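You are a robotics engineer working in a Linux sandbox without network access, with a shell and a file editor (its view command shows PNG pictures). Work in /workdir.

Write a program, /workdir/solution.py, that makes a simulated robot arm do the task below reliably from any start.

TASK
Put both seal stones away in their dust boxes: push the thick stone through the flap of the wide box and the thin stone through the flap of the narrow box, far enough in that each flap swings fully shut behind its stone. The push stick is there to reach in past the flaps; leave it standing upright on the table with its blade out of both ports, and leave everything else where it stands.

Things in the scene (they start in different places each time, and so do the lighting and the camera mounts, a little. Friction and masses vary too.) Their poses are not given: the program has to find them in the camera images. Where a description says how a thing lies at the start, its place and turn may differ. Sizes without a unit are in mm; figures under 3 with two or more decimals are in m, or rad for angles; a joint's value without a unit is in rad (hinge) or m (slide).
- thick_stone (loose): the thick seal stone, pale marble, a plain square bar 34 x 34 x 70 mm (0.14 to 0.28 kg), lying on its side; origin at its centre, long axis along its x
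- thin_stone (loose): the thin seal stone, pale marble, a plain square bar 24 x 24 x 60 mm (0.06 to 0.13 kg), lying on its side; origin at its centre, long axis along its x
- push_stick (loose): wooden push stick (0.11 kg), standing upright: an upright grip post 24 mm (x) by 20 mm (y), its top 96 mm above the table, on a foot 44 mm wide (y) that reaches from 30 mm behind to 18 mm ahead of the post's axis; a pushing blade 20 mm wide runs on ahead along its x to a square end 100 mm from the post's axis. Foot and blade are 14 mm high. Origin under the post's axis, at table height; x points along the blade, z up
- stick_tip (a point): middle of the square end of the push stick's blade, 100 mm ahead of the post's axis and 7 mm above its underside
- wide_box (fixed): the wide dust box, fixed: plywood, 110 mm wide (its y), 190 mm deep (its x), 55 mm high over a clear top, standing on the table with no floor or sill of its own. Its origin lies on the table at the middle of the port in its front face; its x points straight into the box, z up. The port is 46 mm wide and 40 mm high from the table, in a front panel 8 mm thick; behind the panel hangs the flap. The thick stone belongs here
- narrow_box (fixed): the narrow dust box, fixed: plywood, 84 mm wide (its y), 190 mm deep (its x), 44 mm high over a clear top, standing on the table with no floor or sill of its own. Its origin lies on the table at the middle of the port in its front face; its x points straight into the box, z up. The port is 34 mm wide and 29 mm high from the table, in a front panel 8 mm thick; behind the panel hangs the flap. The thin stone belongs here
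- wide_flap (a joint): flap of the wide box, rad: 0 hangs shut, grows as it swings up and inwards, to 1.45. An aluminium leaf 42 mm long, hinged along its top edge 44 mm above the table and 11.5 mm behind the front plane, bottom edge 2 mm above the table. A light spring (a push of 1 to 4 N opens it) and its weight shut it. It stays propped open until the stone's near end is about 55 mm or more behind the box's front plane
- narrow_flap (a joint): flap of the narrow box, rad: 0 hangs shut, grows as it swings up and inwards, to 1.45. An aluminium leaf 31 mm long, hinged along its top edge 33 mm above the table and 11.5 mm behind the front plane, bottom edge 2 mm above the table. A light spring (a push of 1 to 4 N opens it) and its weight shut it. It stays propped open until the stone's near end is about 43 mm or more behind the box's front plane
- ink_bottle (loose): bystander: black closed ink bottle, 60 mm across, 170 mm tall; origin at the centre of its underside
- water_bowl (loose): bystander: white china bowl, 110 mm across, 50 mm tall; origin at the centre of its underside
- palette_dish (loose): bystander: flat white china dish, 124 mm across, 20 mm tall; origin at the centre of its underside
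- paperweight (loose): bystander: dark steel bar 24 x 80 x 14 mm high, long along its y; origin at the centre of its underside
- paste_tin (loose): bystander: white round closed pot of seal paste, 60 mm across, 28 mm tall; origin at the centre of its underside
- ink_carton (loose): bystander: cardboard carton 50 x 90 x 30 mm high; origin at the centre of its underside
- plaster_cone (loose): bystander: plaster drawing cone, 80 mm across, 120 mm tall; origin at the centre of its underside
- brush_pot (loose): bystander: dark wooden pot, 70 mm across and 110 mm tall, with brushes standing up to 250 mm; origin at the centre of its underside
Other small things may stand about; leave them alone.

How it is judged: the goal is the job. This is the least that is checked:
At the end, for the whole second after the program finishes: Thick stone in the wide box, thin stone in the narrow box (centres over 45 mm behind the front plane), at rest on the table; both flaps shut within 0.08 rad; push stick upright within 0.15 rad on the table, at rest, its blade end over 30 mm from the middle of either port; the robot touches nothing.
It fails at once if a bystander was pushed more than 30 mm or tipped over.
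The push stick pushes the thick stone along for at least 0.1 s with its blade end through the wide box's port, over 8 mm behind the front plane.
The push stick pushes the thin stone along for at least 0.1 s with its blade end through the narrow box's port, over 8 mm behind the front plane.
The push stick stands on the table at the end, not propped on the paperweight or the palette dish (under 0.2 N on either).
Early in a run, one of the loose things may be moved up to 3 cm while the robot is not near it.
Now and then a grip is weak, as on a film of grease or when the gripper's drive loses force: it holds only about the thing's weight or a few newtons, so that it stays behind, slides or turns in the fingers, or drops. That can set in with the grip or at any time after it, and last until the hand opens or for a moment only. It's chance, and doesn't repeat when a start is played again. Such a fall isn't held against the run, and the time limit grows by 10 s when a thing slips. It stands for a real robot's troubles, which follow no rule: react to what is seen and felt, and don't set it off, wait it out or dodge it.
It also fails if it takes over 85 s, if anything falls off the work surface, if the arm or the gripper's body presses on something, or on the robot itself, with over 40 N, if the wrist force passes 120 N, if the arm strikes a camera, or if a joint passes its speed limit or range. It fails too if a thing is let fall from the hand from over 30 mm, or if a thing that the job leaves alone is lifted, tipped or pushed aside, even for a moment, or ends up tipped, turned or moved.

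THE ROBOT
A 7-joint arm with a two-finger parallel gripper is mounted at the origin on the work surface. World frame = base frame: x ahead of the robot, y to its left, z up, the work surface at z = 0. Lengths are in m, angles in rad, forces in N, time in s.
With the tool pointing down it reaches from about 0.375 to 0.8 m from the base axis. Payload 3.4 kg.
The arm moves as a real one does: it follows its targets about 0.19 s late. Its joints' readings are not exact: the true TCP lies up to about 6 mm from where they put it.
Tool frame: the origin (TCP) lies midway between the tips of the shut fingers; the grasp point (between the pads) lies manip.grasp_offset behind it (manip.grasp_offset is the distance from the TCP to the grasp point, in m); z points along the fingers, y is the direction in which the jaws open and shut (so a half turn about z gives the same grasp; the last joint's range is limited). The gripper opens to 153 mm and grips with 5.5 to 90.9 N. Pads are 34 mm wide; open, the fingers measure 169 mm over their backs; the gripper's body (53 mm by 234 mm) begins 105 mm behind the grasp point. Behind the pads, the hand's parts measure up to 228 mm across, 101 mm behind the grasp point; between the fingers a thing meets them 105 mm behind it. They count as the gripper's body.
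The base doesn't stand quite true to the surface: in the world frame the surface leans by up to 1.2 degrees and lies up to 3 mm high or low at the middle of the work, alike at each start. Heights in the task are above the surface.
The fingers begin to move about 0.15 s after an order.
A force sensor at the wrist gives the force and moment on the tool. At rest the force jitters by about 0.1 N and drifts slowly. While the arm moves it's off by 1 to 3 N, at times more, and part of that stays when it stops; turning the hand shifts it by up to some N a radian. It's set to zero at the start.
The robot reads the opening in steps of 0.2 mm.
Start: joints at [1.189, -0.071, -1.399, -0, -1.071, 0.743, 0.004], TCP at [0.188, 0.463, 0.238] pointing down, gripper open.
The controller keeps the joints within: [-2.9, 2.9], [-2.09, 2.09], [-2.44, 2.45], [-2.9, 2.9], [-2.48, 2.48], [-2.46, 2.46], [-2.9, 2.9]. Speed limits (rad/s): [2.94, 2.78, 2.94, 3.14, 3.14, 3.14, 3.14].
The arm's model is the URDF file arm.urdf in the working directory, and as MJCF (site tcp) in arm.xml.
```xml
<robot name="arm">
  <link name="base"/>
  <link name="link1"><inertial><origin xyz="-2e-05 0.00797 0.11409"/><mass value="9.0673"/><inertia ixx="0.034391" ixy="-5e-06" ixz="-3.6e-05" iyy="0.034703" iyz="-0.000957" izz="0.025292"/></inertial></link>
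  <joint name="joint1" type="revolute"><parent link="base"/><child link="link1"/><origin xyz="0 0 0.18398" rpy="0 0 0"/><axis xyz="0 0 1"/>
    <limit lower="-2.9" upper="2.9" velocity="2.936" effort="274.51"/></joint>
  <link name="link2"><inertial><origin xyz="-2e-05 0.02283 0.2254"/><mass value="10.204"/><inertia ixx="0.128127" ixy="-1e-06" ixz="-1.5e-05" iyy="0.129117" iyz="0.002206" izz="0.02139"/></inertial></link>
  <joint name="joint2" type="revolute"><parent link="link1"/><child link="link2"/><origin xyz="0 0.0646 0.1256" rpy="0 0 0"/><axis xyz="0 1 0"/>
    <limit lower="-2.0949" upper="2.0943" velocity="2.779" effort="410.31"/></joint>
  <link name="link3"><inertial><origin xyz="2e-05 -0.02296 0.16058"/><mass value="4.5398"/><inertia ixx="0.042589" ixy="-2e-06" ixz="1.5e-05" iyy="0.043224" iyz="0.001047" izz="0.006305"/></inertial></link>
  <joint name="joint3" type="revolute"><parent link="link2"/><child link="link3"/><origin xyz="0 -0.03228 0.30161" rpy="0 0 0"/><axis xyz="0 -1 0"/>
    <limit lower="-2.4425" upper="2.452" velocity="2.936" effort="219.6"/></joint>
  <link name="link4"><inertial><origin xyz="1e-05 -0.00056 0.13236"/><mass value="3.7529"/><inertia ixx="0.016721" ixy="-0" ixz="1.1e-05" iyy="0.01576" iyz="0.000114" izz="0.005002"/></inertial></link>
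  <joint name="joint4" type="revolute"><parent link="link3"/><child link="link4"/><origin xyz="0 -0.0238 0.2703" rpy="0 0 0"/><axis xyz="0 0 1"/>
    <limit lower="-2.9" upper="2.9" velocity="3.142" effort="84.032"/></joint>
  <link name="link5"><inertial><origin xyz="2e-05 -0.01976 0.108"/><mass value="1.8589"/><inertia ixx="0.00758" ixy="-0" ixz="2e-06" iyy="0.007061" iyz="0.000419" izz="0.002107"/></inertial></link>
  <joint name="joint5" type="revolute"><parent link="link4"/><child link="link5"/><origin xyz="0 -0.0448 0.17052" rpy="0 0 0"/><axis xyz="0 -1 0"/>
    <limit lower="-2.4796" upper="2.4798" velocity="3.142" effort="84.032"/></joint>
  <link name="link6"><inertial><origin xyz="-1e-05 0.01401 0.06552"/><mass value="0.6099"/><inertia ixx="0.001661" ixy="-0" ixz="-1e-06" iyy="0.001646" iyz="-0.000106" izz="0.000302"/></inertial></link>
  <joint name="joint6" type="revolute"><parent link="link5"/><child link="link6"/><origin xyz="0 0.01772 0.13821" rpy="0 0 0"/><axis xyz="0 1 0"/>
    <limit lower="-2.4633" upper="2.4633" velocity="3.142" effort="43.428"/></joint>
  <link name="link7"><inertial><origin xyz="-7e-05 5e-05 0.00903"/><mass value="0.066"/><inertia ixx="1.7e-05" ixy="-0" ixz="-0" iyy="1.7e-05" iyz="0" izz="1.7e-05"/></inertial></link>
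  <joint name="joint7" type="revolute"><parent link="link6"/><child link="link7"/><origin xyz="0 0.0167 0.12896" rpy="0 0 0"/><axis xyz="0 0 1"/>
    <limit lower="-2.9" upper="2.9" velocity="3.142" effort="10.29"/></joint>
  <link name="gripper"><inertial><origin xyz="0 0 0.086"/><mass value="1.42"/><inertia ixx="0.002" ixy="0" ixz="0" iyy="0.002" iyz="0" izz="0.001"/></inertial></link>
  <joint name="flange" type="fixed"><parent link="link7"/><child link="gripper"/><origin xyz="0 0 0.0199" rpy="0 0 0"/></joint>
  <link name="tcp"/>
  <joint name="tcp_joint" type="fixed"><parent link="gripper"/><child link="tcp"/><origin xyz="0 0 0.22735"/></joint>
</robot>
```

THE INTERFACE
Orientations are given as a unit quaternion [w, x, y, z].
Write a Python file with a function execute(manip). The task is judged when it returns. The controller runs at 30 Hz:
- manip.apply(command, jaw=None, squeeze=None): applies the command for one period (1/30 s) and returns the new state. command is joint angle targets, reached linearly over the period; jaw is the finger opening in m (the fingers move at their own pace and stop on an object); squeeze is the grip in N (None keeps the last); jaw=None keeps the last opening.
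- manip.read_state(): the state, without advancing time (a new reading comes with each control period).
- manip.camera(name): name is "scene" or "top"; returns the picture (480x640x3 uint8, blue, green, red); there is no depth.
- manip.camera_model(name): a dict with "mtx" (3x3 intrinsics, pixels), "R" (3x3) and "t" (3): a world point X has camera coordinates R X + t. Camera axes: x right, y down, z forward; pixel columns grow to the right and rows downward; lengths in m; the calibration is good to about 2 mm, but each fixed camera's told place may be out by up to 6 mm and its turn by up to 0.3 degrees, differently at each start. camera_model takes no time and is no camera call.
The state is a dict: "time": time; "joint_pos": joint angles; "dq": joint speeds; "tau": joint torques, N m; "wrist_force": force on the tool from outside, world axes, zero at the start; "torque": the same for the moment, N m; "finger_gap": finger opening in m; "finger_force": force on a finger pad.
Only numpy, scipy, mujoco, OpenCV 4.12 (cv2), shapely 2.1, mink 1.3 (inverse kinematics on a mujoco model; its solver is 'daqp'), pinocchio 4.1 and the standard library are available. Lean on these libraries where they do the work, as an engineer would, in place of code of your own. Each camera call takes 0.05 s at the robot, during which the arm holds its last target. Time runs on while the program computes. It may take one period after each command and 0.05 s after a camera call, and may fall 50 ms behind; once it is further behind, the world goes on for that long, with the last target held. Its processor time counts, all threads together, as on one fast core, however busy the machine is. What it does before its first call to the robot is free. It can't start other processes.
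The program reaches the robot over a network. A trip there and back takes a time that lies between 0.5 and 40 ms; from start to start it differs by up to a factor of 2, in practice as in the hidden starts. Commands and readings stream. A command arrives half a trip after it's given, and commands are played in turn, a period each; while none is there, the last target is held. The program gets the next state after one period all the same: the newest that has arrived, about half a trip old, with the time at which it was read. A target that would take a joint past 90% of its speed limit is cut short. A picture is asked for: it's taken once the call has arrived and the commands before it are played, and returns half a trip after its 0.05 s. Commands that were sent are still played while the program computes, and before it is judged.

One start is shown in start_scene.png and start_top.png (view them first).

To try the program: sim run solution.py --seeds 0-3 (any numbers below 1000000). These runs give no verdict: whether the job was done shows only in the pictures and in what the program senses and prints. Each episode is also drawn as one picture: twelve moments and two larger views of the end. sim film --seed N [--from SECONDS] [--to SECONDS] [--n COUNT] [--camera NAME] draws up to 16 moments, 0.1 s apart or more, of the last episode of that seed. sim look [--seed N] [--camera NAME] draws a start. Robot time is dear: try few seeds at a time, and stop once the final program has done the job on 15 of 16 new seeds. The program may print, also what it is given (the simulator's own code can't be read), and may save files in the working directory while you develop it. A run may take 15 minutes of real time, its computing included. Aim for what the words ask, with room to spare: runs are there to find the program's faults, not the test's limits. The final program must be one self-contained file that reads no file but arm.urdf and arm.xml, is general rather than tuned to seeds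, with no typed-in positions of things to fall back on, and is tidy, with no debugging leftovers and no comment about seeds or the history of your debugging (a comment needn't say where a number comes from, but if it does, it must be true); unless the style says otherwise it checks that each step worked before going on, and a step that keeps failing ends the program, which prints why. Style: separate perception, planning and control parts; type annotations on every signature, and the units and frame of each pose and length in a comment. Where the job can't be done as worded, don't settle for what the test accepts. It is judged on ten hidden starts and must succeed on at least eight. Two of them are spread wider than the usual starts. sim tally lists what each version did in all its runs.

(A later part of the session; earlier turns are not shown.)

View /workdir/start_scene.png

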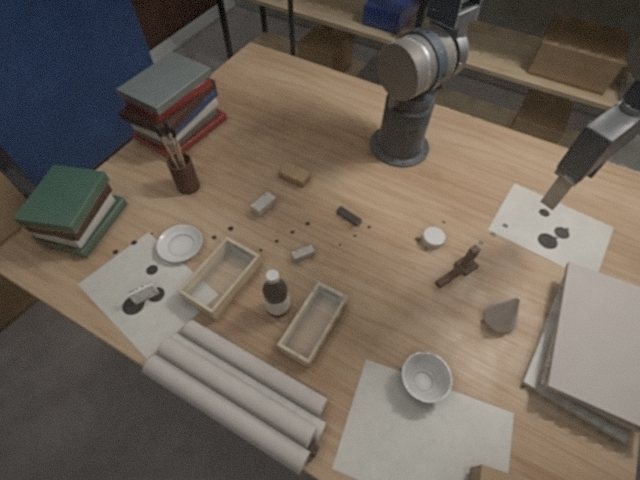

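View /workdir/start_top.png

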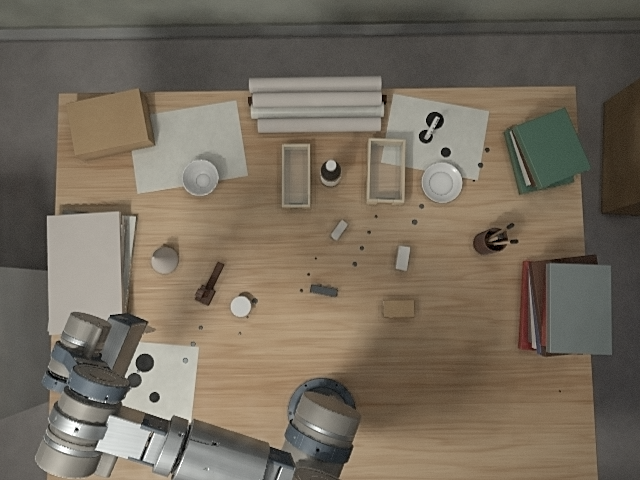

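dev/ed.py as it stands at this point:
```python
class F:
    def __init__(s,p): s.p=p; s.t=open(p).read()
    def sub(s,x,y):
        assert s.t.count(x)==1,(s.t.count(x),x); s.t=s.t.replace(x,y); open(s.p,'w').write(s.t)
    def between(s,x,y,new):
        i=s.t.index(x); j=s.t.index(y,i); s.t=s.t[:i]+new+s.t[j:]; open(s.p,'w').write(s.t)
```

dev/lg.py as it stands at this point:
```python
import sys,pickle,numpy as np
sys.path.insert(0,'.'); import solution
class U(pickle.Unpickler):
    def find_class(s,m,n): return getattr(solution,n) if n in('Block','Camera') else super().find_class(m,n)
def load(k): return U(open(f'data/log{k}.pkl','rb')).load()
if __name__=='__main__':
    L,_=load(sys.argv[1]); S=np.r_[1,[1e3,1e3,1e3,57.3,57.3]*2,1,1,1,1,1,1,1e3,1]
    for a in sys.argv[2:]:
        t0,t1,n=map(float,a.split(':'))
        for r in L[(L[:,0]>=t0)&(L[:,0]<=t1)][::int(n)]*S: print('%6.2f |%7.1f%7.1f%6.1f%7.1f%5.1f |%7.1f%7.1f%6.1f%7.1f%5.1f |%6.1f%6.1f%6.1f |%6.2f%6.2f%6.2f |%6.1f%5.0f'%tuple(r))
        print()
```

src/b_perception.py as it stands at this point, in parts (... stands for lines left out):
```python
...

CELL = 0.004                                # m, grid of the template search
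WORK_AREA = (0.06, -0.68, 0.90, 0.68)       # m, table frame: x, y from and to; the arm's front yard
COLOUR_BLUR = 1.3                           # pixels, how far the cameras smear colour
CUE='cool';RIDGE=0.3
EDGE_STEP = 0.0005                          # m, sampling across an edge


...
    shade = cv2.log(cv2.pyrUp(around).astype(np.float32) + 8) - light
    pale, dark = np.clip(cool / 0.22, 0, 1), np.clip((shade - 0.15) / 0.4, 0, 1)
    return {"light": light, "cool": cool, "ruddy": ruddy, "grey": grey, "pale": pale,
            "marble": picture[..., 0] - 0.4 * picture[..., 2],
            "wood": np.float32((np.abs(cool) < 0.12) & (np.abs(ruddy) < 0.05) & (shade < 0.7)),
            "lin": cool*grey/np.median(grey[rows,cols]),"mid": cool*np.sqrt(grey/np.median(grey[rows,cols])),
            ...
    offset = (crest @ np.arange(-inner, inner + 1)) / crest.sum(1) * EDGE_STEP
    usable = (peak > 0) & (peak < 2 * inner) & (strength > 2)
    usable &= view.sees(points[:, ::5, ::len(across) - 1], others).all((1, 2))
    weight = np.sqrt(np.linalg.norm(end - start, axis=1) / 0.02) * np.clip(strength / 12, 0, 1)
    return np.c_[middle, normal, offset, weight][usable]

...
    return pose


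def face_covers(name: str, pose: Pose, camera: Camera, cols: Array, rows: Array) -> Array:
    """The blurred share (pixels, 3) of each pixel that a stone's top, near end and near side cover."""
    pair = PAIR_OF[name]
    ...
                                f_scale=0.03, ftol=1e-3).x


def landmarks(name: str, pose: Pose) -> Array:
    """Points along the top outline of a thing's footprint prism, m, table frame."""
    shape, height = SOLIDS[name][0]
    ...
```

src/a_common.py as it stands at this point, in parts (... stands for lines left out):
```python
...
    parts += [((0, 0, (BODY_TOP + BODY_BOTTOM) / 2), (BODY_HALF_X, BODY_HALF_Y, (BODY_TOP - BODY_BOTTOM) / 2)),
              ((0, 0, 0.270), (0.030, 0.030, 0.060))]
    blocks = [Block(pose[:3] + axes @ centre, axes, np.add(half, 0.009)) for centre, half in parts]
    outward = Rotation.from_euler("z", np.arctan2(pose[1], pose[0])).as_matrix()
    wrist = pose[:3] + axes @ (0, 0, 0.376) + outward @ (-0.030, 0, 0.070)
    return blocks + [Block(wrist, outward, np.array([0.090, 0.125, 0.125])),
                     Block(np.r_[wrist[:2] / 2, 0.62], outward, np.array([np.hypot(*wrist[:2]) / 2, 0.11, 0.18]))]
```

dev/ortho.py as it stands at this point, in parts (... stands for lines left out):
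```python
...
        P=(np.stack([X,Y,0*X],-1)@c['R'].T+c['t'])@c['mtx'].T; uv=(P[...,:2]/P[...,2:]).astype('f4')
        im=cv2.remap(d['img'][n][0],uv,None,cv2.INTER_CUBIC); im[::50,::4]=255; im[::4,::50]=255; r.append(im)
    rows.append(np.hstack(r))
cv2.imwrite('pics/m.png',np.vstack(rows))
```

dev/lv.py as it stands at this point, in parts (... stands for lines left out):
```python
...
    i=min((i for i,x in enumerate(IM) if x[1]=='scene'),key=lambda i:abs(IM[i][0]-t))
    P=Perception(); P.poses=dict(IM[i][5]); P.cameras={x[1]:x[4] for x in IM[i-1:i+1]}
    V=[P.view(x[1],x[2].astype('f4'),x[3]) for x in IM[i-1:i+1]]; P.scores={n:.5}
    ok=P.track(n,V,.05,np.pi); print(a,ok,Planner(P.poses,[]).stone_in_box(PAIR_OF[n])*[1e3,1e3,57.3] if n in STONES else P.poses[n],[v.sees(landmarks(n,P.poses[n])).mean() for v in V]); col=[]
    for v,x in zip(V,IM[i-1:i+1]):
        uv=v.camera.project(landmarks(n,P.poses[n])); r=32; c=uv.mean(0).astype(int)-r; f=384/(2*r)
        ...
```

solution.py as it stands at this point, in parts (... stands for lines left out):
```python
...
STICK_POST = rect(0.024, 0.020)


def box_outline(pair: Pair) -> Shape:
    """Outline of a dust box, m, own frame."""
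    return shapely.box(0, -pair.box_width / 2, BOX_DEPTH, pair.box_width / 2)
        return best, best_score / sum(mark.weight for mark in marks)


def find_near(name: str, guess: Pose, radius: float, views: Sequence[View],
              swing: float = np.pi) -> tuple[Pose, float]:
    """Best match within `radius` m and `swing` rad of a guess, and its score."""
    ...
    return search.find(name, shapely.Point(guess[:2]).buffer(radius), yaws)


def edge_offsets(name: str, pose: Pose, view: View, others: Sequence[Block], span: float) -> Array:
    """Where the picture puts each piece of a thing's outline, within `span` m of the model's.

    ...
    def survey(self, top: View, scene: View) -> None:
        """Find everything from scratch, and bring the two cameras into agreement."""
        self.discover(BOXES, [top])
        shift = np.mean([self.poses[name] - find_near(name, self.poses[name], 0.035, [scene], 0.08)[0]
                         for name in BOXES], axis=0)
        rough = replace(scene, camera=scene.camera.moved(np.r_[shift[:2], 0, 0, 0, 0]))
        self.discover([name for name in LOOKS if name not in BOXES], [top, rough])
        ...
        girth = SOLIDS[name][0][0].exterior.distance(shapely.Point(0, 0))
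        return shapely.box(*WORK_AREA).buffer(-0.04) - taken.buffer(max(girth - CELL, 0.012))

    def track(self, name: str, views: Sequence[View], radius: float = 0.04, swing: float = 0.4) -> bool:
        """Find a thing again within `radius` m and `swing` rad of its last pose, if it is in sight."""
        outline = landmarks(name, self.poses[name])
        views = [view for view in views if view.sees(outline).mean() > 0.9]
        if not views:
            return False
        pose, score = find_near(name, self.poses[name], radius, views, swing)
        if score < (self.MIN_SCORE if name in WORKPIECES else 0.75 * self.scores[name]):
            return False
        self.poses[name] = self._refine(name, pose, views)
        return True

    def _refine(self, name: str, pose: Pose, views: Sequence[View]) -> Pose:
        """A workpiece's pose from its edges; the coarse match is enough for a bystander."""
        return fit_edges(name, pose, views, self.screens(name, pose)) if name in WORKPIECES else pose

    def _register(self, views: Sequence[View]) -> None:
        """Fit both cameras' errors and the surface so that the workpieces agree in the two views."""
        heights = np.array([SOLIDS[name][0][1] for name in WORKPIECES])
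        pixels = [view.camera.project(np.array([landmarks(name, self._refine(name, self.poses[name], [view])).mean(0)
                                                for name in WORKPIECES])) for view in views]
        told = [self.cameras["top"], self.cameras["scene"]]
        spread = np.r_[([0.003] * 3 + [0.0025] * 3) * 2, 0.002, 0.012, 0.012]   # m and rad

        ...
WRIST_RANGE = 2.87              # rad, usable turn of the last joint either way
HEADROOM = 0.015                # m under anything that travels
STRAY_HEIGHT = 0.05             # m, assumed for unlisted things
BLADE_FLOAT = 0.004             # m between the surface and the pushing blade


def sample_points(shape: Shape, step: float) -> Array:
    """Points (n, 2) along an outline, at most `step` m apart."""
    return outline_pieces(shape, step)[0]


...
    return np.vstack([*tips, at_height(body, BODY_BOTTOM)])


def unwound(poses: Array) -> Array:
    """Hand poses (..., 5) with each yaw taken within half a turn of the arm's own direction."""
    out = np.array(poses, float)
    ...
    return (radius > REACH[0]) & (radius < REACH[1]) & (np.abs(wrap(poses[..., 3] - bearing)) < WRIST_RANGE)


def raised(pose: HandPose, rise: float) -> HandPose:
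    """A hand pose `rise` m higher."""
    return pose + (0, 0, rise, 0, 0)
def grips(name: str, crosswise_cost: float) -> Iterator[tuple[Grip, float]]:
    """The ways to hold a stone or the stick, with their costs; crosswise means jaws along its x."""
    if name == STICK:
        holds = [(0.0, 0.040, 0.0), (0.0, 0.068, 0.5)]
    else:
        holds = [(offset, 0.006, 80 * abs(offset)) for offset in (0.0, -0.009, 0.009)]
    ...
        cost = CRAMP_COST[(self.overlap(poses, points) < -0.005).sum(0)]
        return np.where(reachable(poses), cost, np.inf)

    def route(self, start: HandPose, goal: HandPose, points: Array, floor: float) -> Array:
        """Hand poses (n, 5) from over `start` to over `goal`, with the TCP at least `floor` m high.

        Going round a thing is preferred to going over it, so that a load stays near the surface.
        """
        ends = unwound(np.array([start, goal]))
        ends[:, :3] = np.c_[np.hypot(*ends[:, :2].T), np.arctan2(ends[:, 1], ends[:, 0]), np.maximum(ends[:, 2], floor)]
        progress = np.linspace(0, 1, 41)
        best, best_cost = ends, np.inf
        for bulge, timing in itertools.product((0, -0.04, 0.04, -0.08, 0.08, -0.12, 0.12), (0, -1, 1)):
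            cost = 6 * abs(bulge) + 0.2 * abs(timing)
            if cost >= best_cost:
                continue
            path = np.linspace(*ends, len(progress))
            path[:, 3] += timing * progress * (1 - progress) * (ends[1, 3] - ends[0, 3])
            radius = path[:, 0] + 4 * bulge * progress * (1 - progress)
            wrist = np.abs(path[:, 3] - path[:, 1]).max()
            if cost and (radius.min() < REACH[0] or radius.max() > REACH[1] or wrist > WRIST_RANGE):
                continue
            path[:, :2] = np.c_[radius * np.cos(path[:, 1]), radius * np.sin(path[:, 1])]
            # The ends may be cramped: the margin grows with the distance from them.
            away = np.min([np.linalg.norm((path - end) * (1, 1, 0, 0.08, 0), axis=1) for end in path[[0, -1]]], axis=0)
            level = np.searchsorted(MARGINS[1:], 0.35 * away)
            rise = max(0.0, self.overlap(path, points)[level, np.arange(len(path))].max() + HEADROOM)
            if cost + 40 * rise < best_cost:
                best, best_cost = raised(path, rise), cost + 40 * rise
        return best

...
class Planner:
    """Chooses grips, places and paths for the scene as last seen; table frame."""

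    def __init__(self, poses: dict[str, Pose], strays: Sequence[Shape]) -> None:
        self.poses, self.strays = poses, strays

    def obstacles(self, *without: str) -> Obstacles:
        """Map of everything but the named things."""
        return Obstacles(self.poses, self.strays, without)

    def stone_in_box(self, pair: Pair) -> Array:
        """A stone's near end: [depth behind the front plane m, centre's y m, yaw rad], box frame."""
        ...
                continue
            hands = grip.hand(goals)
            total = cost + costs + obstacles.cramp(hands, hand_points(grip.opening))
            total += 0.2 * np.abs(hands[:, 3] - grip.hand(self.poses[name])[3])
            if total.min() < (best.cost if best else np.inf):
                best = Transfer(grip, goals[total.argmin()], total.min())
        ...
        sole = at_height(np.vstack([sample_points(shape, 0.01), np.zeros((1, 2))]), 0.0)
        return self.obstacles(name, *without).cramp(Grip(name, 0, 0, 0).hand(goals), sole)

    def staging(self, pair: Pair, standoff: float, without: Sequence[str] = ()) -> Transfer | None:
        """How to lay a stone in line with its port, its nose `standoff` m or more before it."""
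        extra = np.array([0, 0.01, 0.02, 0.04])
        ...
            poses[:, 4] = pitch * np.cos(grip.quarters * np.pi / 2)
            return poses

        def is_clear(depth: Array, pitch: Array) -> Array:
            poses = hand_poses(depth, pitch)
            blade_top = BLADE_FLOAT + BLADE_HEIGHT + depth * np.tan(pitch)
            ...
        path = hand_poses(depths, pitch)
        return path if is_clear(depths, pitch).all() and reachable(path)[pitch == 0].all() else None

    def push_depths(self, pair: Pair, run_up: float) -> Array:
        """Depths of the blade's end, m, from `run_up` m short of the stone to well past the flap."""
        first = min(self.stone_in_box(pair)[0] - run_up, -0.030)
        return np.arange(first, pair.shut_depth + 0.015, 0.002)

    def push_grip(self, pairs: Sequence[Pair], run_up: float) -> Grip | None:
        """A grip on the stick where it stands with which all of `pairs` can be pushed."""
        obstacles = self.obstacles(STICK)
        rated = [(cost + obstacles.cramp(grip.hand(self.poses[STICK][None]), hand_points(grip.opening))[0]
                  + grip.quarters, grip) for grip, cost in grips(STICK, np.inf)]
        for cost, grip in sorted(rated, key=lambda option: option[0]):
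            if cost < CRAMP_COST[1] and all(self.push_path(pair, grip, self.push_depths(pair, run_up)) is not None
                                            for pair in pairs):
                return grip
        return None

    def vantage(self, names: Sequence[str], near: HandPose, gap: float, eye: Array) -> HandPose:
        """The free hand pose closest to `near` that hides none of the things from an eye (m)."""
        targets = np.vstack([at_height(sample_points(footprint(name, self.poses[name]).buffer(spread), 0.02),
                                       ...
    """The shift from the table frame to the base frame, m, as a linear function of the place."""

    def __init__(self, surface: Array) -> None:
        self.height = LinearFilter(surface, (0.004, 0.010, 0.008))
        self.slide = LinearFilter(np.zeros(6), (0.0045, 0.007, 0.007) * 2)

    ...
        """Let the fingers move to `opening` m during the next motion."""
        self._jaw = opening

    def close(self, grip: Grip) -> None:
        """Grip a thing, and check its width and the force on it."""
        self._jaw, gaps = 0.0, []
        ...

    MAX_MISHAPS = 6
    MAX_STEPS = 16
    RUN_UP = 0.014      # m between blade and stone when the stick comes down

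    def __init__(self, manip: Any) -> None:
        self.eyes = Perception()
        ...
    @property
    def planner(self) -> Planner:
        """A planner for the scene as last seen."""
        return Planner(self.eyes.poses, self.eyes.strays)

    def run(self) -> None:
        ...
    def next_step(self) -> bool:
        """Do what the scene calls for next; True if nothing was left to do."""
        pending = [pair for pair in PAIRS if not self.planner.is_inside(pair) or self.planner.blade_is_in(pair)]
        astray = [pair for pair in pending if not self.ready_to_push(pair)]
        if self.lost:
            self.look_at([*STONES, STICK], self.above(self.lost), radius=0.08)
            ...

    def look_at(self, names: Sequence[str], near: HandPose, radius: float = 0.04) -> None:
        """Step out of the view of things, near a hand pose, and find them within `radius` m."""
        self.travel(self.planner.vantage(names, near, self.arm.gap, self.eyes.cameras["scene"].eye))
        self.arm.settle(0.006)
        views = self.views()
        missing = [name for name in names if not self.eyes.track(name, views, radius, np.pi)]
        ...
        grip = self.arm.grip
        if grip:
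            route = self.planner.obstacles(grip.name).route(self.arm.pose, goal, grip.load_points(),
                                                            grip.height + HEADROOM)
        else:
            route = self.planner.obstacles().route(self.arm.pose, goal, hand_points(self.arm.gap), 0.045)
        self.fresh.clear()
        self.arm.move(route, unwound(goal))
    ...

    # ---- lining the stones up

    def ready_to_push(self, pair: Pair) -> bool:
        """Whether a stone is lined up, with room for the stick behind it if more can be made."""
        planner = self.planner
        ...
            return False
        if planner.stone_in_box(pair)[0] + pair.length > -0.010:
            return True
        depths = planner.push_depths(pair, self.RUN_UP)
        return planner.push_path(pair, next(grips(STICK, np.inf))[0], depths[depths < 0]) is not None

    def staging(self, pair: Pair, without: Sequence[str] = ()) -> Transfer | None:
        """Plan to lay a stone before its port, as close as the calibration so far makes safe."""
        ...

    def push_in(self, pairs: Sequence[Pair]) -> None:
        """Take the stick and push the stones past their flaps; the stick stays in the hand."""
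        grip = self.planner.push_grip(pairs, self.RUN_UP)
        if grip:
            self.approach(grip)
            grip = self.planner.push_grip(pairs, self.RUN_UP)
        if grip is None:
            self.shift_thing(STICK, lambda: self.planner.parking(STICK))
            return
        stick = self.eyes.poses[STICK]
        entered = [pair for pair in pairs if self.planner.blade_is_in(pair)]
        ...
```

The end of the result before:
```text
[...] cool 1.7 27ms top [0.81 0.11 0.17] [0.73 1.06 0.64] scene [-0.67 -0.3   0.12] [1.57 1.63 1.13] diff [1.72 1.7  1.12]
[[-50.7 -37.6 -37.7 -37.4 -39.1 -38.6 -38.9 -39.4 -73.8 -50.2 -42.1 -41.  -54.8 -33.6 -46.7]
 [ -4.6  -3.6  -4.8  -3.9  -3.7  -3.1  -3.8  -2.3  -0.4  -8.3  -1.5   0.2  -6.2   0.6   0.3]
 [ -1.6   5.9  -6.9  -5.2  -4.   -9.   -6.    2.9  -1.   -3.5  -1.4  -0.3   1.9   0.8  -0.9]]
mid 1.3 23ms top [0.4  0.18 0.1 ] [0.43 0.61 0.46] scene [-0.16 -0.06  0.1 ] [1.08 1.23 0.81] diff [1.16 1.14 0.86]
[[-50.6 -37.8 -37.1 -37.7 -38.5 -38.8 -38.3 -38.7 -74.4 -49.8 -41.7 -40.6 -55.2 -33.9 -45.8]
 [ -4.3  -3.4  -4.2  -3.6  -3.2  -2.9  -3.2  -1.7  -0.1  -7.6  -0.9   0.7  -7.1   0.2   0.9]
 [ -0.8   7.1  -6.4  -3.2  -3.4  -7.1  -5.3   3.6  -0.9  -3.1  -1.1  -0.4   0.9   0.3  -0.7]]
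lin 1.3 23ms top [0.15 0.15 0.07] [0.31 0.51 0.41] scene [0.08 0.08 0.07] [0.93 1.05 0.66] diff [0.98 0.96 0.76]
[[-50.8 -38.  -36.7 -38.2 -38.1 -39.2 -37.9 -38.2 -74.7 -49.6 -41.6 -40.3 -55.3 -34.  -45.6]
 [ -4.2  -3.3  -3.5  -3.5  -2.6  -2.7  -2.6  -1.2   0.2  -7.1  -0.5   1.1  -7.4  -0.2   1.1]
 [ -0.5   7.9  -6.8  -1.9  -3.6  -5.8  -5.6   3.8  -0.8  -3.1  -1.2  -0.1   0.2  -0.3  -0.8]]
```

```bash
cd /workdir; python - <<'E'
import sys; sys.path.insert(0,'dev')
from ed import F
b=F('src/b_perception.py'); a=F('src/a_common.py')
b.between("def face_covers(","def landmarks(","")
b.between("COLOUR_BLUR = ","EDGE_STEP = ","")
b.between('            "lin":','            "glazed":',"")
b.sub("picture[..., 0] - 0.4 * picture[..., 2]","picture[..., 0] - 0.5 * picture[..., 2]")
b.sub("np.clip(strength / 12, 0, 1)","np.clip(strength / 20, 0, 1)")
a.between("    outward = Rotation","\n\n\n",'''    outward = Rotation.from_euler("z", np.arctan2(pose[1], pose[0])).as_matrix()
    wrist = pose[:3] + axes @ (0, 0, 0.376)
    return blocks + [Block(wrist + outward @ (0, -0.030, 0), outward, np.array([0.055, 0.085, 0.045])),
                     Block(wrist + outward @ (-0.060, 0.040, 0.110), outward, np.array([0.075, 0.100, 0.065])),
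                     Block(np.r_[wrist[:2] * 0.4, 0.64], outward, np.array([np.hypot(*wrist[:2]) * 0.4, 0.075, 0.14]))]''')
E
sh dev/mk; python - <<'E'
import sys; sys.path.insert(0,'dev')
from lg import *; from solution import *
np.set_printoptions(precision=3,suppress=True,linewidth=200)
L,IM=load('2500'); ims=[]
for t in (3.7,11.6,45,52.5,54.1,77.3):
    i=min((i for i,x in enumerate(IM) if x[1]=='scene'),key=lambda i:abs(IM[i][0]-t)); r=L[np.argmin(abs(L[:,0]-IM[i][0]))]; col=[]
    for x in IM[i-1:i+1]:
        px=np.dstack(np.meshgrid(np.arange(640.),np.arange(480.))).reshape(-1,2); g=at_height(x[4].locate(px,np.zeros(len(px))),0.)
        m=hidden(robot_blocks(r[6:11],r[17]),g,x[4].eye).reshape(480,640).astype('u1'); im=x[2].copy()
        cv2.drawContours(im,cv2.findContours(m,1,1)[0],-1,(0,0,255)); col.append(im[60:400,100:560])
    ims.append(np.vstack(col))
cv2.imwrite('pics/m.png',np.vstack([np.hstack(ims[:3]),np.hstack(ims[3:])]))
for x in IM:
    if x[1]=='scene' and 53<x[0]<80:
        p=Planner(x[5],[]); g=next(grips(STICK,np.inf))[0]
        print(x[0],x[5]['ink_carton'],x[5]['paperweight'],p.push_grip(PAIRS,.014),[None if (q:=p.push_path(pr,g,p.push_depths(pr,.014))) is None else (q[0,4],np.hypot(*q[:,:2].T).min()) for pr in PAIRS],p.obstacles(STICK).cramp(g.hand(x[5][STICK][None]),hand_points(.07)))
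E
```

View /workdir/pics/m.png

```text
54.1333 [ 0.28  -0.183  0.175] [ 0.319 -0.003  0.   ] None [None, (np.float64(0.0), np.float64(0.4428387767331647))] [0.]
61.025 [ 0.282 -0.185  0.175] [ 0.319 -0.003  0.   ] Grip(name='push_stick', offset=0.0, height=0.04, quarters=0, opening=0.07) [(np.float64(0.2792526803190927), np.float64(0.3634147877502572)), (np.float64(0.0), np.float64(0.4428387767331647))] [0.]
67.875 [ 0.28  -0.183  0.175] [ 0.319 -0.003  0.   ] None [None, (np.float64(0.0), np.float64(0.4428387767331647))] [0.]
77.2833 [ 0.282 -0.185  0.175] [ 0.319 -0.003  0.   ] Grip(name='push_stick', offset=0.0, height=0.04, quarters=0, opening=0.07) [(np.float64(0.2792526803190927), np.float64(0.3634147877502572)), (np.float64(0.0), np.float64(0.518040406020939))] [0.]
```

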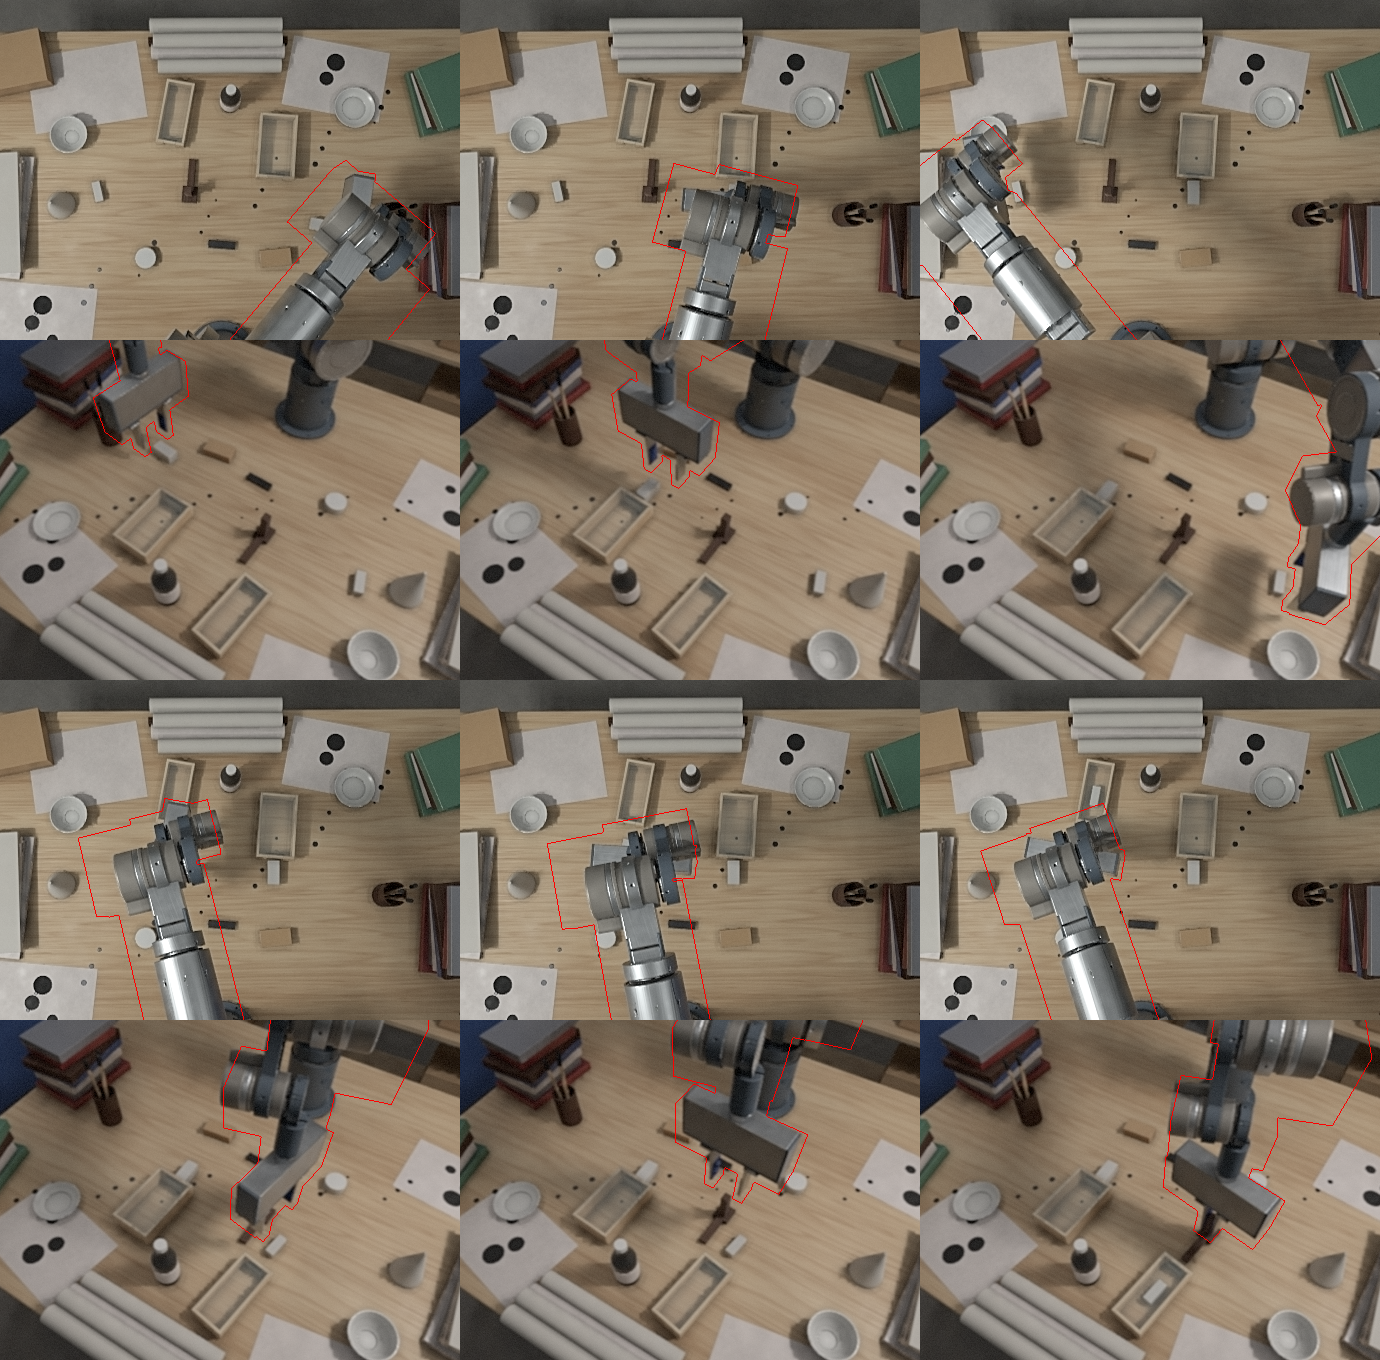

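```bash
cd /workdir; python - <<'E'
import sys; sys.path.insert(0,'dev')
from ed import F
a,b,c,d,e=[F('src/'+n+'.py') for n in('a_common','b_perception','c_planning','d_control','e_job')]
a.sub("(-0.060, 0.040, 0.110), outward, np.array([0.075, 0.100, 0.065])","(-0.055, 0.008, 0.110), outward, np.array([0.075, 0.092, 0.065])")
b.between("def find_near(","def edge_offsets",'''def find_within(name: str, region: Shape, yaw: float, swing: float, views: Sequence[View]) -> tuple[Pose, float]:
    """Best match with its origin in a region (m, table frame) and within `swing` of `yaw` (rad)."""
    reach = np.abs(SOLIDS[name][0][0].bounds).max() + 0.025
    yaws = LOOKS[name][1]
    yaws = yaws[np.abs(wrap(yaws - yaw, np.pi if yaws is HALF_TURN else 2 * np.pi)) <= swing]
    return Search(views, region.buffer(reach).bounds).find(name, region, yaws)


''')
b.sub('''        shift = np.mean([self.poses[name] - find_near(name, self.poses[name], 0.035, [scene], 0.08)[0]
                         for name in BOXES], axis=0)''','''        shift = np.mean([pose - find_within(name, place_shape(disc(0.07), pose), pose[2], 0.08, [scene])[0]
                         for name, pose in self.poses.items()], axis=0)''')
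b.between("    def track(","    def _refine",'''    def track(self, name: str, views: Sequence[View], radius: float = 0.04, swing: float = 0.4) -> bool:
        """Find a thing again within `radius` m and `swing` rad of its last pose, if it is in sight.

        A stone that has been pushed is sought all along the line of the push instead.
        """
        last = self.poses[name]
        region = place_shape(disc(2 * radius), last)
        if name in STONES:
            box = self.poses[PAIR_OF[name].box]
            if footprint(name, last).intersects(footprint(PAIR_OF[name].box, box).buffer(-BOX_WALL)):
                region, swing = place_shape(shapely.box(-0.11, -0.011, 0.15, 0.011), box), 0.2
        views = [view for view in views if view.sees(landmarks(name, last)).mean() > 0.9]
        if not views:
            return False
        pose, score = find_within(name, region, last[2], swing, views)
        if score < (self.MIN_SCORE if name in WORKPIECES else 0.75 * self.scores[name]):
            return False
        if name in WORKPIECES or np.linalg.norm((pose - last)[:2]) > 1.5 * CELL:
            self.poses[name] = self._refine(name, pose, views)
        return True

''')
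c.between("        progress = np.linspace(0, 1, 41)","            # The ends may be",'''        progress = np.linspace(0, 1, 41)
        bends = 3 * progress * (1 - progress) * np.array([1 - progress, progress])     # cubic Bezier terms
        best, best_cost = ends, np.inf
        for cost, swerve, twist in DETOURS:
            if cost >= best_cost:
                break
            path = np.linspace(*ends, len(progress))
            path[:, 3] += twist * bends.sum(0)
            radius = path[:, 0] + swerve @ bends
            wrist = np.abs(path[:, 3] - path[:, 1]).max()
            if cost and (radius.min() < min(REACH[0], *ends[:, 0]) or radius.max() > REACH[1] or wrist > WRIST_RANGE):
                continue
            path[:, :2] = np.c_[radius * np.cos(path[:, 1]), radius * np.sin(path[:, 1])]
''')
c.sub("            if cost + 40 * rise < best_cost:\n                best, best_cost = raised(path, rise), cost + 40 * rise","            if cost + rise_cost * rise < best_cost:\n                best, best_cost = raised(path, rise), cost + rise_cost * rise")
c.sub("points: Array, floor: float)","points: Array, floor: float, rise_cost: float)")
c.sub("Going round a thing is preferred to going over it, so that a load stays near the surface.","The route goes round things or, at `rise_cost` for each m of extra height, over them.")
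c.sub("\n\ndef sample_points",'''
# Ways to bend a route, cheapest first: cost, outward swerve early and late (m), extra yaw midway (rad).
DETOURS = sorted((2.5 * (abs(early) + abs(late)) + 0.25 * abs(twist), (early, late), twist)
                 for early, late in itertools.product((0, -0.05, 0.05, -0.11, 0.11, -0.18, 0.18), repeat=2)
                 for twist in (0, -0.7, 0.7, -1.6, 1.6))


def sample_points''')
c.sub("strays: Sequence[Shape]) -> None:\n        self.poses, self.strays = poses, strays","strays: Sequence[Shape], hand: HandPose) -> None:\n        self.poses, self.strays, self.hand = poses, strays, hand")
c.sub("            total += 0.2 * np.abs(hands[:, 3] - grip.hand(self.poses[name])[3])","            taking = wrist_turn(grip.hand(self.poses[name]))\n            total += 0.4 * (np.abs(wrist_turn(hands) - taking) + abs(taking - wrist_turn(self.hand)))")
c.between("def unwound(","def raised",'''def wrist_turn(poses: Array) -> Array:
    """The hand's yaw against the arm's own direction, rad, which the last joint has to supply."""
    return wrap(poses[..., 3] - np.arctan2(poses[..., 1], poses[..., 0]))


def unwound(poses: Array) -> Array:
    """Hand poses (..., 5) with each yaw taken within half a turn of the arm's own direction."""
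    out = np.array(poses, float)
    out[..., 3] = np.arctan2(out[..., 1], out[..., 0]) + wrist_turn(out)
    return out


def reachable(poses: Array) -> Array:
    """Whether the arm can take each hand pose (..., 5)."""
    radius = np.hypot(poses[..., 0], poses[..., 1])
    return (radius > REACH[0]) & (radius < REACH[1]) & (np.abs(wrist_turn(poses)) < WRIST_RANGE)


''')
c.between("        def is_clear(","    def push_depths",'''        def room(depth: Array, pitch: Array) -> Array:
            under_lintel = BLADE_FLOAT + BLADE_HEIGHT + depth * np.tan(pitch) < pair.port_height - 0.003
            return (obstacles.overlap(hand_poses(depth, pitch), points) < -0.005).sum(0) * under_lintel

        table = room(*(axis.ravel() for axis in np.meshgrid(depths, pitches))).reshape(len(pitches), -1)
        for margins in (3, 2):
            needed = pitches[(table >= margins).argmax(0)]
            # Level out no faster than 0.5 degrees to the mm.
            pitch = (needed - np.radians(500) * np.clip(depths[:, None] - depths, 0, None)).max(1)
            if room(depths, pitch).min() >= margins - 1:
                return hand_poses(depths, pitch)
        return None

''')
c.sub("for grip, cost in grips(STICK, np.inf)]","for grip, cost in grips(STICK, np.inf)]")
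c.sub('''            if cost < CRAMP_COST[1] and all(self.push_path(pair, grip, self.push_depths(pair, run_up)) is not None
                                            for pair in pairs):
''','''            paths = (self.push_path(pair, grip, self.push_depths(pair)) for pair in pairs)
            if cost < CRAMP_COST[1] and all(path is not None and np.abs(wrist_turn(path)).max() < WRIST_RANGE
                                            and self.hand_has_room(path, grip) for path in paths):
''')
c.sub('''    def push_grip(self, pairs: Sequence[Pair], run_up: float)''','''    def hand_has_room(self, path: Array, grip: Grip) -> bool:
        """Whether the hand's body keeps well clear along a path (n, 5), or is as high as it can be."""
        overlap = self.obstacles(*WORKPIECES).overlap(path, hand_points(grip.width))
        return grip.height == max(STICK_HOLDS) or overlap[-1].max() < -0.005

    def push_grip(self, pairs: Sequence[Pair])''')
c.sub("holds = [(0.0, 0.040, 0.0), (0.0, 0.068, 0.5)]","holds = [(0.0, height, 20 * height) for height in STICK_HOLDS]")
c.sub("BLADE_FLOAT = ","STICK_HOLDS = (0.040, 0.068)    # m, TCP heights on the post: low is firmer, high clears more\nRUN_UP = 0.016                  # m between blade and stone when the stick comes down\nBLADE_FLOAT = ")
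c.sub("pair: Pair, run_up: float)","pair: Pair)"); c.sub("from `run_up` m short of","from short of"); c.sub("- run_up,","- RUN_UP,")
c.between("    def vantage(","\n\n\n",'''    def vantage(self, names: Sequence[str], near: HandPose, gap: float, eyes: Sequence[Array]) -> HandPose | None:
        """The free hand pose closest to `near` that hides none of the things from the eyes (m)."""
        targets = np.vstack([at_height(sample_points(footprint(name, self.poses[name]).buffer(spread), 0.02),
                                       SOLIDS[name][0][1]) for name in names for spread in (0, 0.012)])
        steps = np.arange(-0.32, 0.33, 0.04)
        moves = np.array(list(itertools.product(steps, steps, (0, 0.04, 0.09, 0.15), [0], [0])))
        poses = near + moves[np.linalg.norm(moves, axis=1).argsort()]
        poses = poses[self.obstacles().cramp(raised(poses, -HEADROOM), hand_points(gap)) == 0]
        # Stay over the middle of the surveyed area: what stands at its sides is not mapped.
        poses = poses[(np.hypot(poses[:, 0], poses[:, 1]) > 0.36) & (np.abs(poses[:, 1]) < WORK_AREA[3] - 0.28)]
        for pose in poses:
            blocks = robot_blocks(pose, gap)
            if not any(block.hides(targets, eye).any() for eye in eyes for block in reversed(blocks)):
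                return pose
        return None''')
d.between("    def close(","    def open",'''    def _squeeze(self) -> float:
        """Shut the fingers until they stop; returns their gap, m."""
        self._jaw, gaps = 0.0, []
        while len(gaps) < 9 or (np.ptp(gaps[-3:]) > 0.0003 and len(gaps) < 45):
            self._step(self.pose)
            gaps.append(self.state["finger_gap"])
        return gaps[-1]

    def close(self, grip: Grip) -> None:
        """Grip a thing, and check its width and the force on it."""
        gap = self._squeeze()
        if 0.0008 < gap - grip.width < 0.008:       # caught askew: easing off lets it fall square
            self.open(grip.width + 0.016)
            gap = self._squeeze()
        force = self.state["finger_force"]
        if abs(gap - grip.width) > 0.002 or force < 0.3 * SQUEEZE:
            self.open(grip.opening)
            raise Mishap(f"bad grip on {grip.name}: {1000 * gap:.0f} mm wide, {force:.0f} N")
        self.grip, self.gripped_at = grip, self.measured()

''')
d.sub("(0.004, 0.010, 0.008)","(0.004, 0.013, 0.008)")
e.sub("    RUN_UP = 0.014      # m between blade and stone when the stick comes down\n","")
e.t=e.t.replace(", self.RUN_UP","")
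e.sub("self.eyes.strays)","self.eyes.strays, self.arm.pose)")
e.sub('''        self.travel(self.planner.vantage(names, near, self.arm.gap, self.eyes.cameras["scene"].eye))
''','''        vantage = self.planner.vantage(names, near, self.arm.gap, [camera.eye for camera in self.eyes.cameras.values()])
        self.travel(self.home if vantage is None else vantage)
''')
e.sub("        if grip:\n            route","        if grip:    # a load is kept low and off other things, where a fall would do least harm\n            route")
e.sub("grip.height + HEADROOM)","grip.height + HEADROOM, rise_cost=80)")
e.sub("hand_points(self.arm.gap), 0.045)","hand_points(self.arm.gap), 0.045, rise_cost=4)")
e.sub('''        if grip is None:
            self.shift_thing(STICK''','''        if grip is None:
            require(all(self.planner.lane_is_free(pair) for pair in pairs), "no room for the stick before a port")
            self.shift_thing(STICK''')
e.between("    def ready_to_push","    def staging","")
e.sub("self.ready_to_push","self.planner.is_ready")
c.sub("    def hand_has_room",'''    def lane_is_free(self, pair: Pair) -> bool:
        """Whether the stick fits behind a stone that lies before its port."""
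        return self.push_path(pair, Grip(STICK, 0.0, max(STICK_HOLDS), 0), self.push_depths(pair)) is not None

    def is_ready(self, pair: Pair) -> bool:
        """Whether a stone is lined up, and needn't be laid closer to make room for the stick."""
        return self.is_lined_up(pair) and (self.stone_in_box(pair)[0] + pair.length > -0.010 or self.lane_is_free(pair))

    def hand_has_room''')
E
cat >> dev/tracing.py <<'E'
_fw=find_within
def find_within(n,r,y,s,v):
    p,sc=_fw(n,r,y,s,v)
    if n in WORKPIECES and (s==.2 or sc<.5): print('      score',n,'%.2f'%sc,len(v))
    return p,sc
_rt=Obstacles.route
def _route(self,a,b,p,f,rise_cost):
    r=_rt(self,a,b,p,f,rise_cost)
    if rise_cost>10 and r[20,2]-f>.002: print('      rise %.0f'%(1e3*(r[20,2]-f)))
    return r
Obstacles.route=_route
E
sed -i "/^_wrap(Arm,'touch_down'/d" dev/tracing.py; sed -i 's/Planner(P.poses,\[\])/Planner(P.poses,[],None)/' dev/lv.py
sh dev/mk; time sim run dev/traced.py --seeds 0,5,16,19
```

```text
seed 0: ran (74.69 s, 1.83 s of it while the program computed)
  peaks (forces smoothed over 0.04 s; joint_speed as a share of its limit): {'wrist_N': 76.88, 'joint_speed': 0.72}
  printed:
      0.0-  4.1 look_at thin_stone [-260.1 -139.   -40.2]
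      4.1-  7.2 land 0.0 at [ 420.3 -274.8] h [1.7 5.4 7.3]
      4.1-  8.1 pick thin_stone off 0 h 0.006 q 0 open 0.074 gap 23.9 F 35
      8.1- 11.1 land 0.1 at [ 595.2 -120.6] h [2.3 9.6 8.3]
     11.5- 12.7 look_at thin_stone [-74.1  -4.4  -1.4]
      0.0- 12.7 shift_thing thin_stone slide [-1.4 -1.9 -1.   3.8  2.  -0.1]
     12.7- 15.0 pick thin_stone off 0 h 0.006 q 0 open 0.074 gap 23.9 F 35
     15.0- 16.6 land 0.4 at [ 603.  -119.9] h [2.3 9.6 8.3]
     17.0- 18.6 look_at thin_stone [-64.6  -0.   -1.3]
     12.7- 18.6 shift_thing thin_stone slide [-1.4 -2.  -1.   3.8  1.9 -0.2]
          score push_stick 0.46 1
     18.6- 20.9 look_at thick_stone [ -96.1 -135.8   88.3]
     20.9- 23.9 land -0.1 at [462.2 138.3] h [ 0.7 14.3  1.6]
     20.9- 24.8 pick thick_stone off 0.009 h 0.006 q 0 open 0.084 gap 34.0 F 35
     24.8- 27.5 land -0.0 at [487.2 262.6] h [ 0.7 14.3  1.6]
          score push_stick 0.45 1
     27.9- 29.1 look_at thick_stone [-85.7   1.5  -0.2]
     18.6- 29.1 shift_thing thick_stone slide [-1.5 -2.4 -1.   3.3  2.8 -3.1]
     29.1- 30.4 look_at push_stick [514.1 348.1 154.6]
     30.4- 32.8 pick push_stick off 0 h 0.04 q 0 open 0.070 gap 20.0 F 35
    37.7 s: the surface was not felt where it should be
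    39.2 s: the hand met 20 N of resistance
    40.4 s: the hand met 38 N of resistance
    40.7 s: the hand met 24 N of resistance
    40.8 s: the hand met 31 N of resistance
     40.8- 42.8 land 7.5 at [311.5 290.6] h [ 0.7 14.3  1.6]
     43.2- 44.1 look_at thick_stone [-85.   -2.9  15.2] thin_stone [-65.    0.1  -1.1] push_stick [333.4 287.6 -12.1]
     44.1- 47.1 pick thick_stone off -0.009 h 0.006 q 0 open 0.084 gap 33.8 F 35
     47.1- 48.9 land 1.1 at [498.3 260.4] h [ 0.7 14.3  1.6]
     49.3- 50.4 look_at thick_stone [-76.2   0.5  -1.2]
     44.1- 50.4 shift_thing thick_stone slide [-1.5 -2.5 -1.   3.3  2.8 -3.3]
     50.4- 52.1 look_at push_stick [333.5 287.7 -12. ]
     52.1- 54.1 pick push_stick off 0 h 0.04 q 0 open 0.070 gap 20.0 F 35
     54.1- 55.9 land 0.3 at [358.2 288.3] h [ 0.7 14.3  1.6]
          score thick_stone 0.55 2
     54.1- 60.8 push thick_stone [67.9 -0.4 -1. ] pitch 0
          rise 28
     60.8- 65.0 land 1.1 at [ 457.6 -132.1] h [ 0.8 16.3  0.8]
          score thin_stone 0.54 2
     60.8- 69.4 push thin_stone [51.7 -1.9 -1.7] pitch 0
     69.4- 71.5 land 0.9 at [ 481.4 -127.6] h [ 0.8 16.5  0.7]
          score thick_stone 0.60 2
          score thin_stone 0.56 2
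     71.9- 73.1 look_at thick_stone [67.9 -0.4 -1.2] thin_stone [51.8 -1.9 -1.7] push_stick [ 477.1 -128.9    3.6]
    Done: both stones were seen past their flaps, and the stick standing clear of the ports.
    log 3691
seed 5: ran (54.77 s, 1.35 s of it while the program computed)
  peaks (forces smoothed over 0.04 s; joint_speed as a share of its limit): {'wrist_N': 32.27, 'joint_speed': 0.69}
  printed:
      0.0-  3.7 look_at thick_stone [-160.4 -149.    85. ]
      3.7-  7.0 land -0.0 at [ 372.2 -298.1] h [-0.2  5.6  0.9]
      3.7-  7.9 pick thick_stone off 0 h 0.006 q 2 open 0.084 gap 34.0 F 35
      7.9- 10.4 land 0.5 at [ 454.9 -155.9] h [ 1.2 10.6  3.7]
     10.8- 12.0 look_at thick_stone [-92.9  -3.4  -1.3]
      0.0- 12.0 shift_thing thick_stone slide [-0.3  0.1  0.2  3.1 -0.2 -1. ]
     12.0- 14.4 pick thick_stone off 0 h 0.006 q 0 open 0.084 gap 34.0 F 35
     14.4- 16.1 land 0.7 at [ 470.4 -157.3] h [ 1.2 10.8  3.7]
     16.5- 17.7 look_at thick_stone [-74.8  -0.3   0.3]
     12.0- 17.7 shift_thing thick_stone slide [-0.4 -0.4  0.2  3.2  0.1 -0.9]
     17.7- 20.7 look_at thin_stone [-204.2  184.    23.3]
     20.7- 23.8 land -0.0 at [479.6 358.9] h [ 0.6 12.6  0.9]
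     20.7- 24.6 pick thin_stone off 0 h 0.006 q 1 open 0.110 gap 59.9 F 35
     24.6- 27.4 land 0.1 at [539.6 160.6] h [ 0.7 13.9  0.6]
     27.8- 28.9 look_at thin_stone [-107.    -0.4    0. ]
     17.7- 28.9 shift_thing thin_stone slide [-1.6 -1.5 -2.3  2.8  0.8 -4.5]
     28.9- 30.6 look_at push_stick [474.3  88.1  -4.8]
     30.6- 33.3 pick push_stick off 0 h 0.04 q 0 open 0.070 gap 20.0 F 35
    37.1 s: the surface was not felt where it should be
    40.1 s: the surface was not felt where it should be
    42.8 s: the surface was not felt where it should be
    45.4 s: the surface was not felt where it should be
    48.1 s: the surface was not felt where it should be
    50.8 s: the surface was not felt where it should be
    53.4 s: the surface was not felt where it should be
    Stopped: too many mishaps, the last: the surface was not felt where it should be
    log 2500
seed 16: ran (64.95 s, 1.63 s of it while the program computed)
  peaks (forces smoothed over 0.04 s; joint_speed as a share of its limit): {'wrist_N': 23.05, 'joint_speed': 0.52}
  printed:
      0.0-  2.2 look_at thick_stone [-287.4  345.9   32.2]
      2.2-  5.5 land 0.0 at [364.7 220.5] h [-0.8  8.8  2.1]
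      2.2-  6.3 pick thick_stone off 0 h 0.006 q 0 open 0.084 gap 34.0 F 35
          rise 14
      6.3- 11.5 land 0.2 at [ 546.6 -137.8] h [ 0.4 12.6 -1. ]
     11.9- 13.5 look_at thick_stone [-85.7  -3.8  -1.3]
      0.0- 13.5 shift_thing thick_stone slide [ 1.5  3.5 -7.1  2.8  2.1 -4.5]
     13.5- 16.1 pick thick_stone off 0 h 0.006 q 0 open 0.084 gap 33.8 F 35
     16.1- 17.7 land 0.8 at [ 554.6 -138.3] h [ 0.4 12.7 -1. ]
     18.1- 19.7 look_at thick_stone [-75.5  -0.2   0.2]
     13.5- 19.7 shift_thing thick_stone slide [ 1.5  3.6 -7.2  2.8  2.2 -4.5]
     19.7- 22.1 look_at push_stick [407.5 112.4  14.4]
     22.1- 24.8 pick push_stick off 0 h 0.04 q 0 open 0.070 gap 20.0 F 35
     24.8- 26.8 land 0.6 at [407.5  52.4] h [ 0.4 13.  -0.8]
     27.2- 28.9 look_at push_stick [406.4  51.8  13.9]
     19.7- 28.9 shift_thing push_stick slide [ 1.   3.5 -8.   2.9  1.6 -4. ]
     28.9- 31.5 look_at thin_stone [-314.4 -468.    40.5]
     31.5- 34.2 land -0.0 at [ 311.3 -314.2] h [ 0.4 15.5  0.6]
     31.5- 35.1 pick thin_stone off 0 h 0.006 q 2 open 0.074 gap 23.9 F 35
          rise 14
     35.1- 39.1 land 0.2 at [479.7 182.2] h [ 0.5 16.4  0.8]
     39.5- 40.8 look_at thin_stone [-74.8  -0.5  -0.4]
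     28.9- 40.8 shift_thing thin_stone slide [-0.3  3.7 -8.2  3.   4.8 -2.6]
     40.8- 41.9 look_at push_stick [406.3  51.7  13.8]
     41.9- 44.6 pick push_stick off 0 h 0.04 q 0 open 0.070 gap 20.0 F 35
     44.6- 47.0 land 0.5 at [338.7 162.3] h [ 0.6 16.6  0.8]
          score thin_stone 0.56 2
     44.6- 51.5 push thin_stone [56.8 -0.7 -0.6] pitch 0
     51.5- 54.5 land 0.7 at [ 403.5 -128.7] h [ 0.6 16.6  0.8]
          score thick_stone 0.54 2
     51.5- 59.3 push thick_stone [67.8 -1.3 -0.3] pitch 0
     59.3- 61.3 land 0.7 at [ 437.4 -132.7] h [ 0.6 16.6  0.8]
          score thick_stone 0.53 2
          score thin_stone 0.55 2
     61.7- 63.4 look_at thick_stone [67.8 -1.4 -0.5] thin_stone [56.7 -0.7 -0.7] push_stick [ 436.1 -133.    -4.2]
    Done: both stones were seen past their flaps, and the stick standing clear of the ports.
    log 9119
seed 19: ran (50.68 s, 1.3 s of it while the program computed)
  peaks (forces smoothed over 0.04 s; joint_speed as a share of its limit): {'wrist_N': 23.23, 'joint_speed': 0.73}
  printed:
      0.0-  3.6 look_at thick_stone [-177.3  -89.    62.7]
      3.6-  7.2 land -0.0 at [ 455.8 -311.1] h [0.4 3.2 0.5]
      3.6-  8.1 pick thick_stone off 0 h 0.006 q 0 open 0.084 gap 33.8 F 35
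      8.1- 10.6 land 0.5 at [ 561.  -239.6] h [ 1.2 12.2  1.9]
     11.0- 12.3 look_at thick_stone [-87.3   0.4  -0.7]
      0.0- 12.3 shift_thing thick_stone slide [ 0.8  0.4 -0.3 -0.6  0.2  0.6]
     12.3- 13.8 look_at thin_stone [-120.4 -284.8  -60.9]
     13.8- 15.9 pick thin_stone off 0 h 0.006 q 1 open 0.110 gap 59.9 F 35
     15.9- 20.5 land 0.8 at [551.7 226.7] h [ 0.9 12.6  1. ]
     20.9- 21.9 look_at thin_stone [-107.5   -1.7    0.3]
     12.3- 21.9 shift_thing thin_stone slide [-1.   1.  -3.9 -0.4  1.3  1.2]
     21.9- 24.4 look_at push_stick [534.1 377.  -46.7]
     24.4- 26.6 pick push_stick off 0 h 0.04 q 0 open 0.070 gap 20.0 F 35
     26.6- 30.1 land -4.1 at [409.1 224.7] h [ 2.1 26.4  2.7]
          score thin_stone 0.53 1
     26.6- 35.1 push thin_stone [57.4 -2.5 -0.8] pitch 0
     35.1- 40.4 land -3.3 at [ 411.4 -212.8] h [ 2.5 26.4  4.1]
          score thick_stone 0.49 2
     35.1- 45.4 push thick_stone [68.9 -0.5 -0.7] pitch 0
     45.4- 47.6 land -3.7 at [ 456.2 -226.2] h [ 2.6 25.7  4.7]
          score thick_stone 0.49 2
          score thin_stone 0.53 2
     48.0- 49.1 look_at thick_stone [68.9 -0.5 -0.9] thin_stone [57.7 -2.  -1.6] push_stick [ 457.8 -226.8  -11. ]
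    Done: both stones were seen past their flaps, and the stick standing clear of the ports.
    log 2002
seed 0 drawn, picture: /workdir/pics/film_37_0.png
seed 5 drawn, picture: /workdir/pics/film_37_5.png
seed 16 drawn, picture: /workdir/pics/film_37_16.png
seed 19 drawn, picture: /workdir/pics/film_37_19.png
4 run

real	1m53.333s
user	0m0.066s
sys	0m0.005s
```

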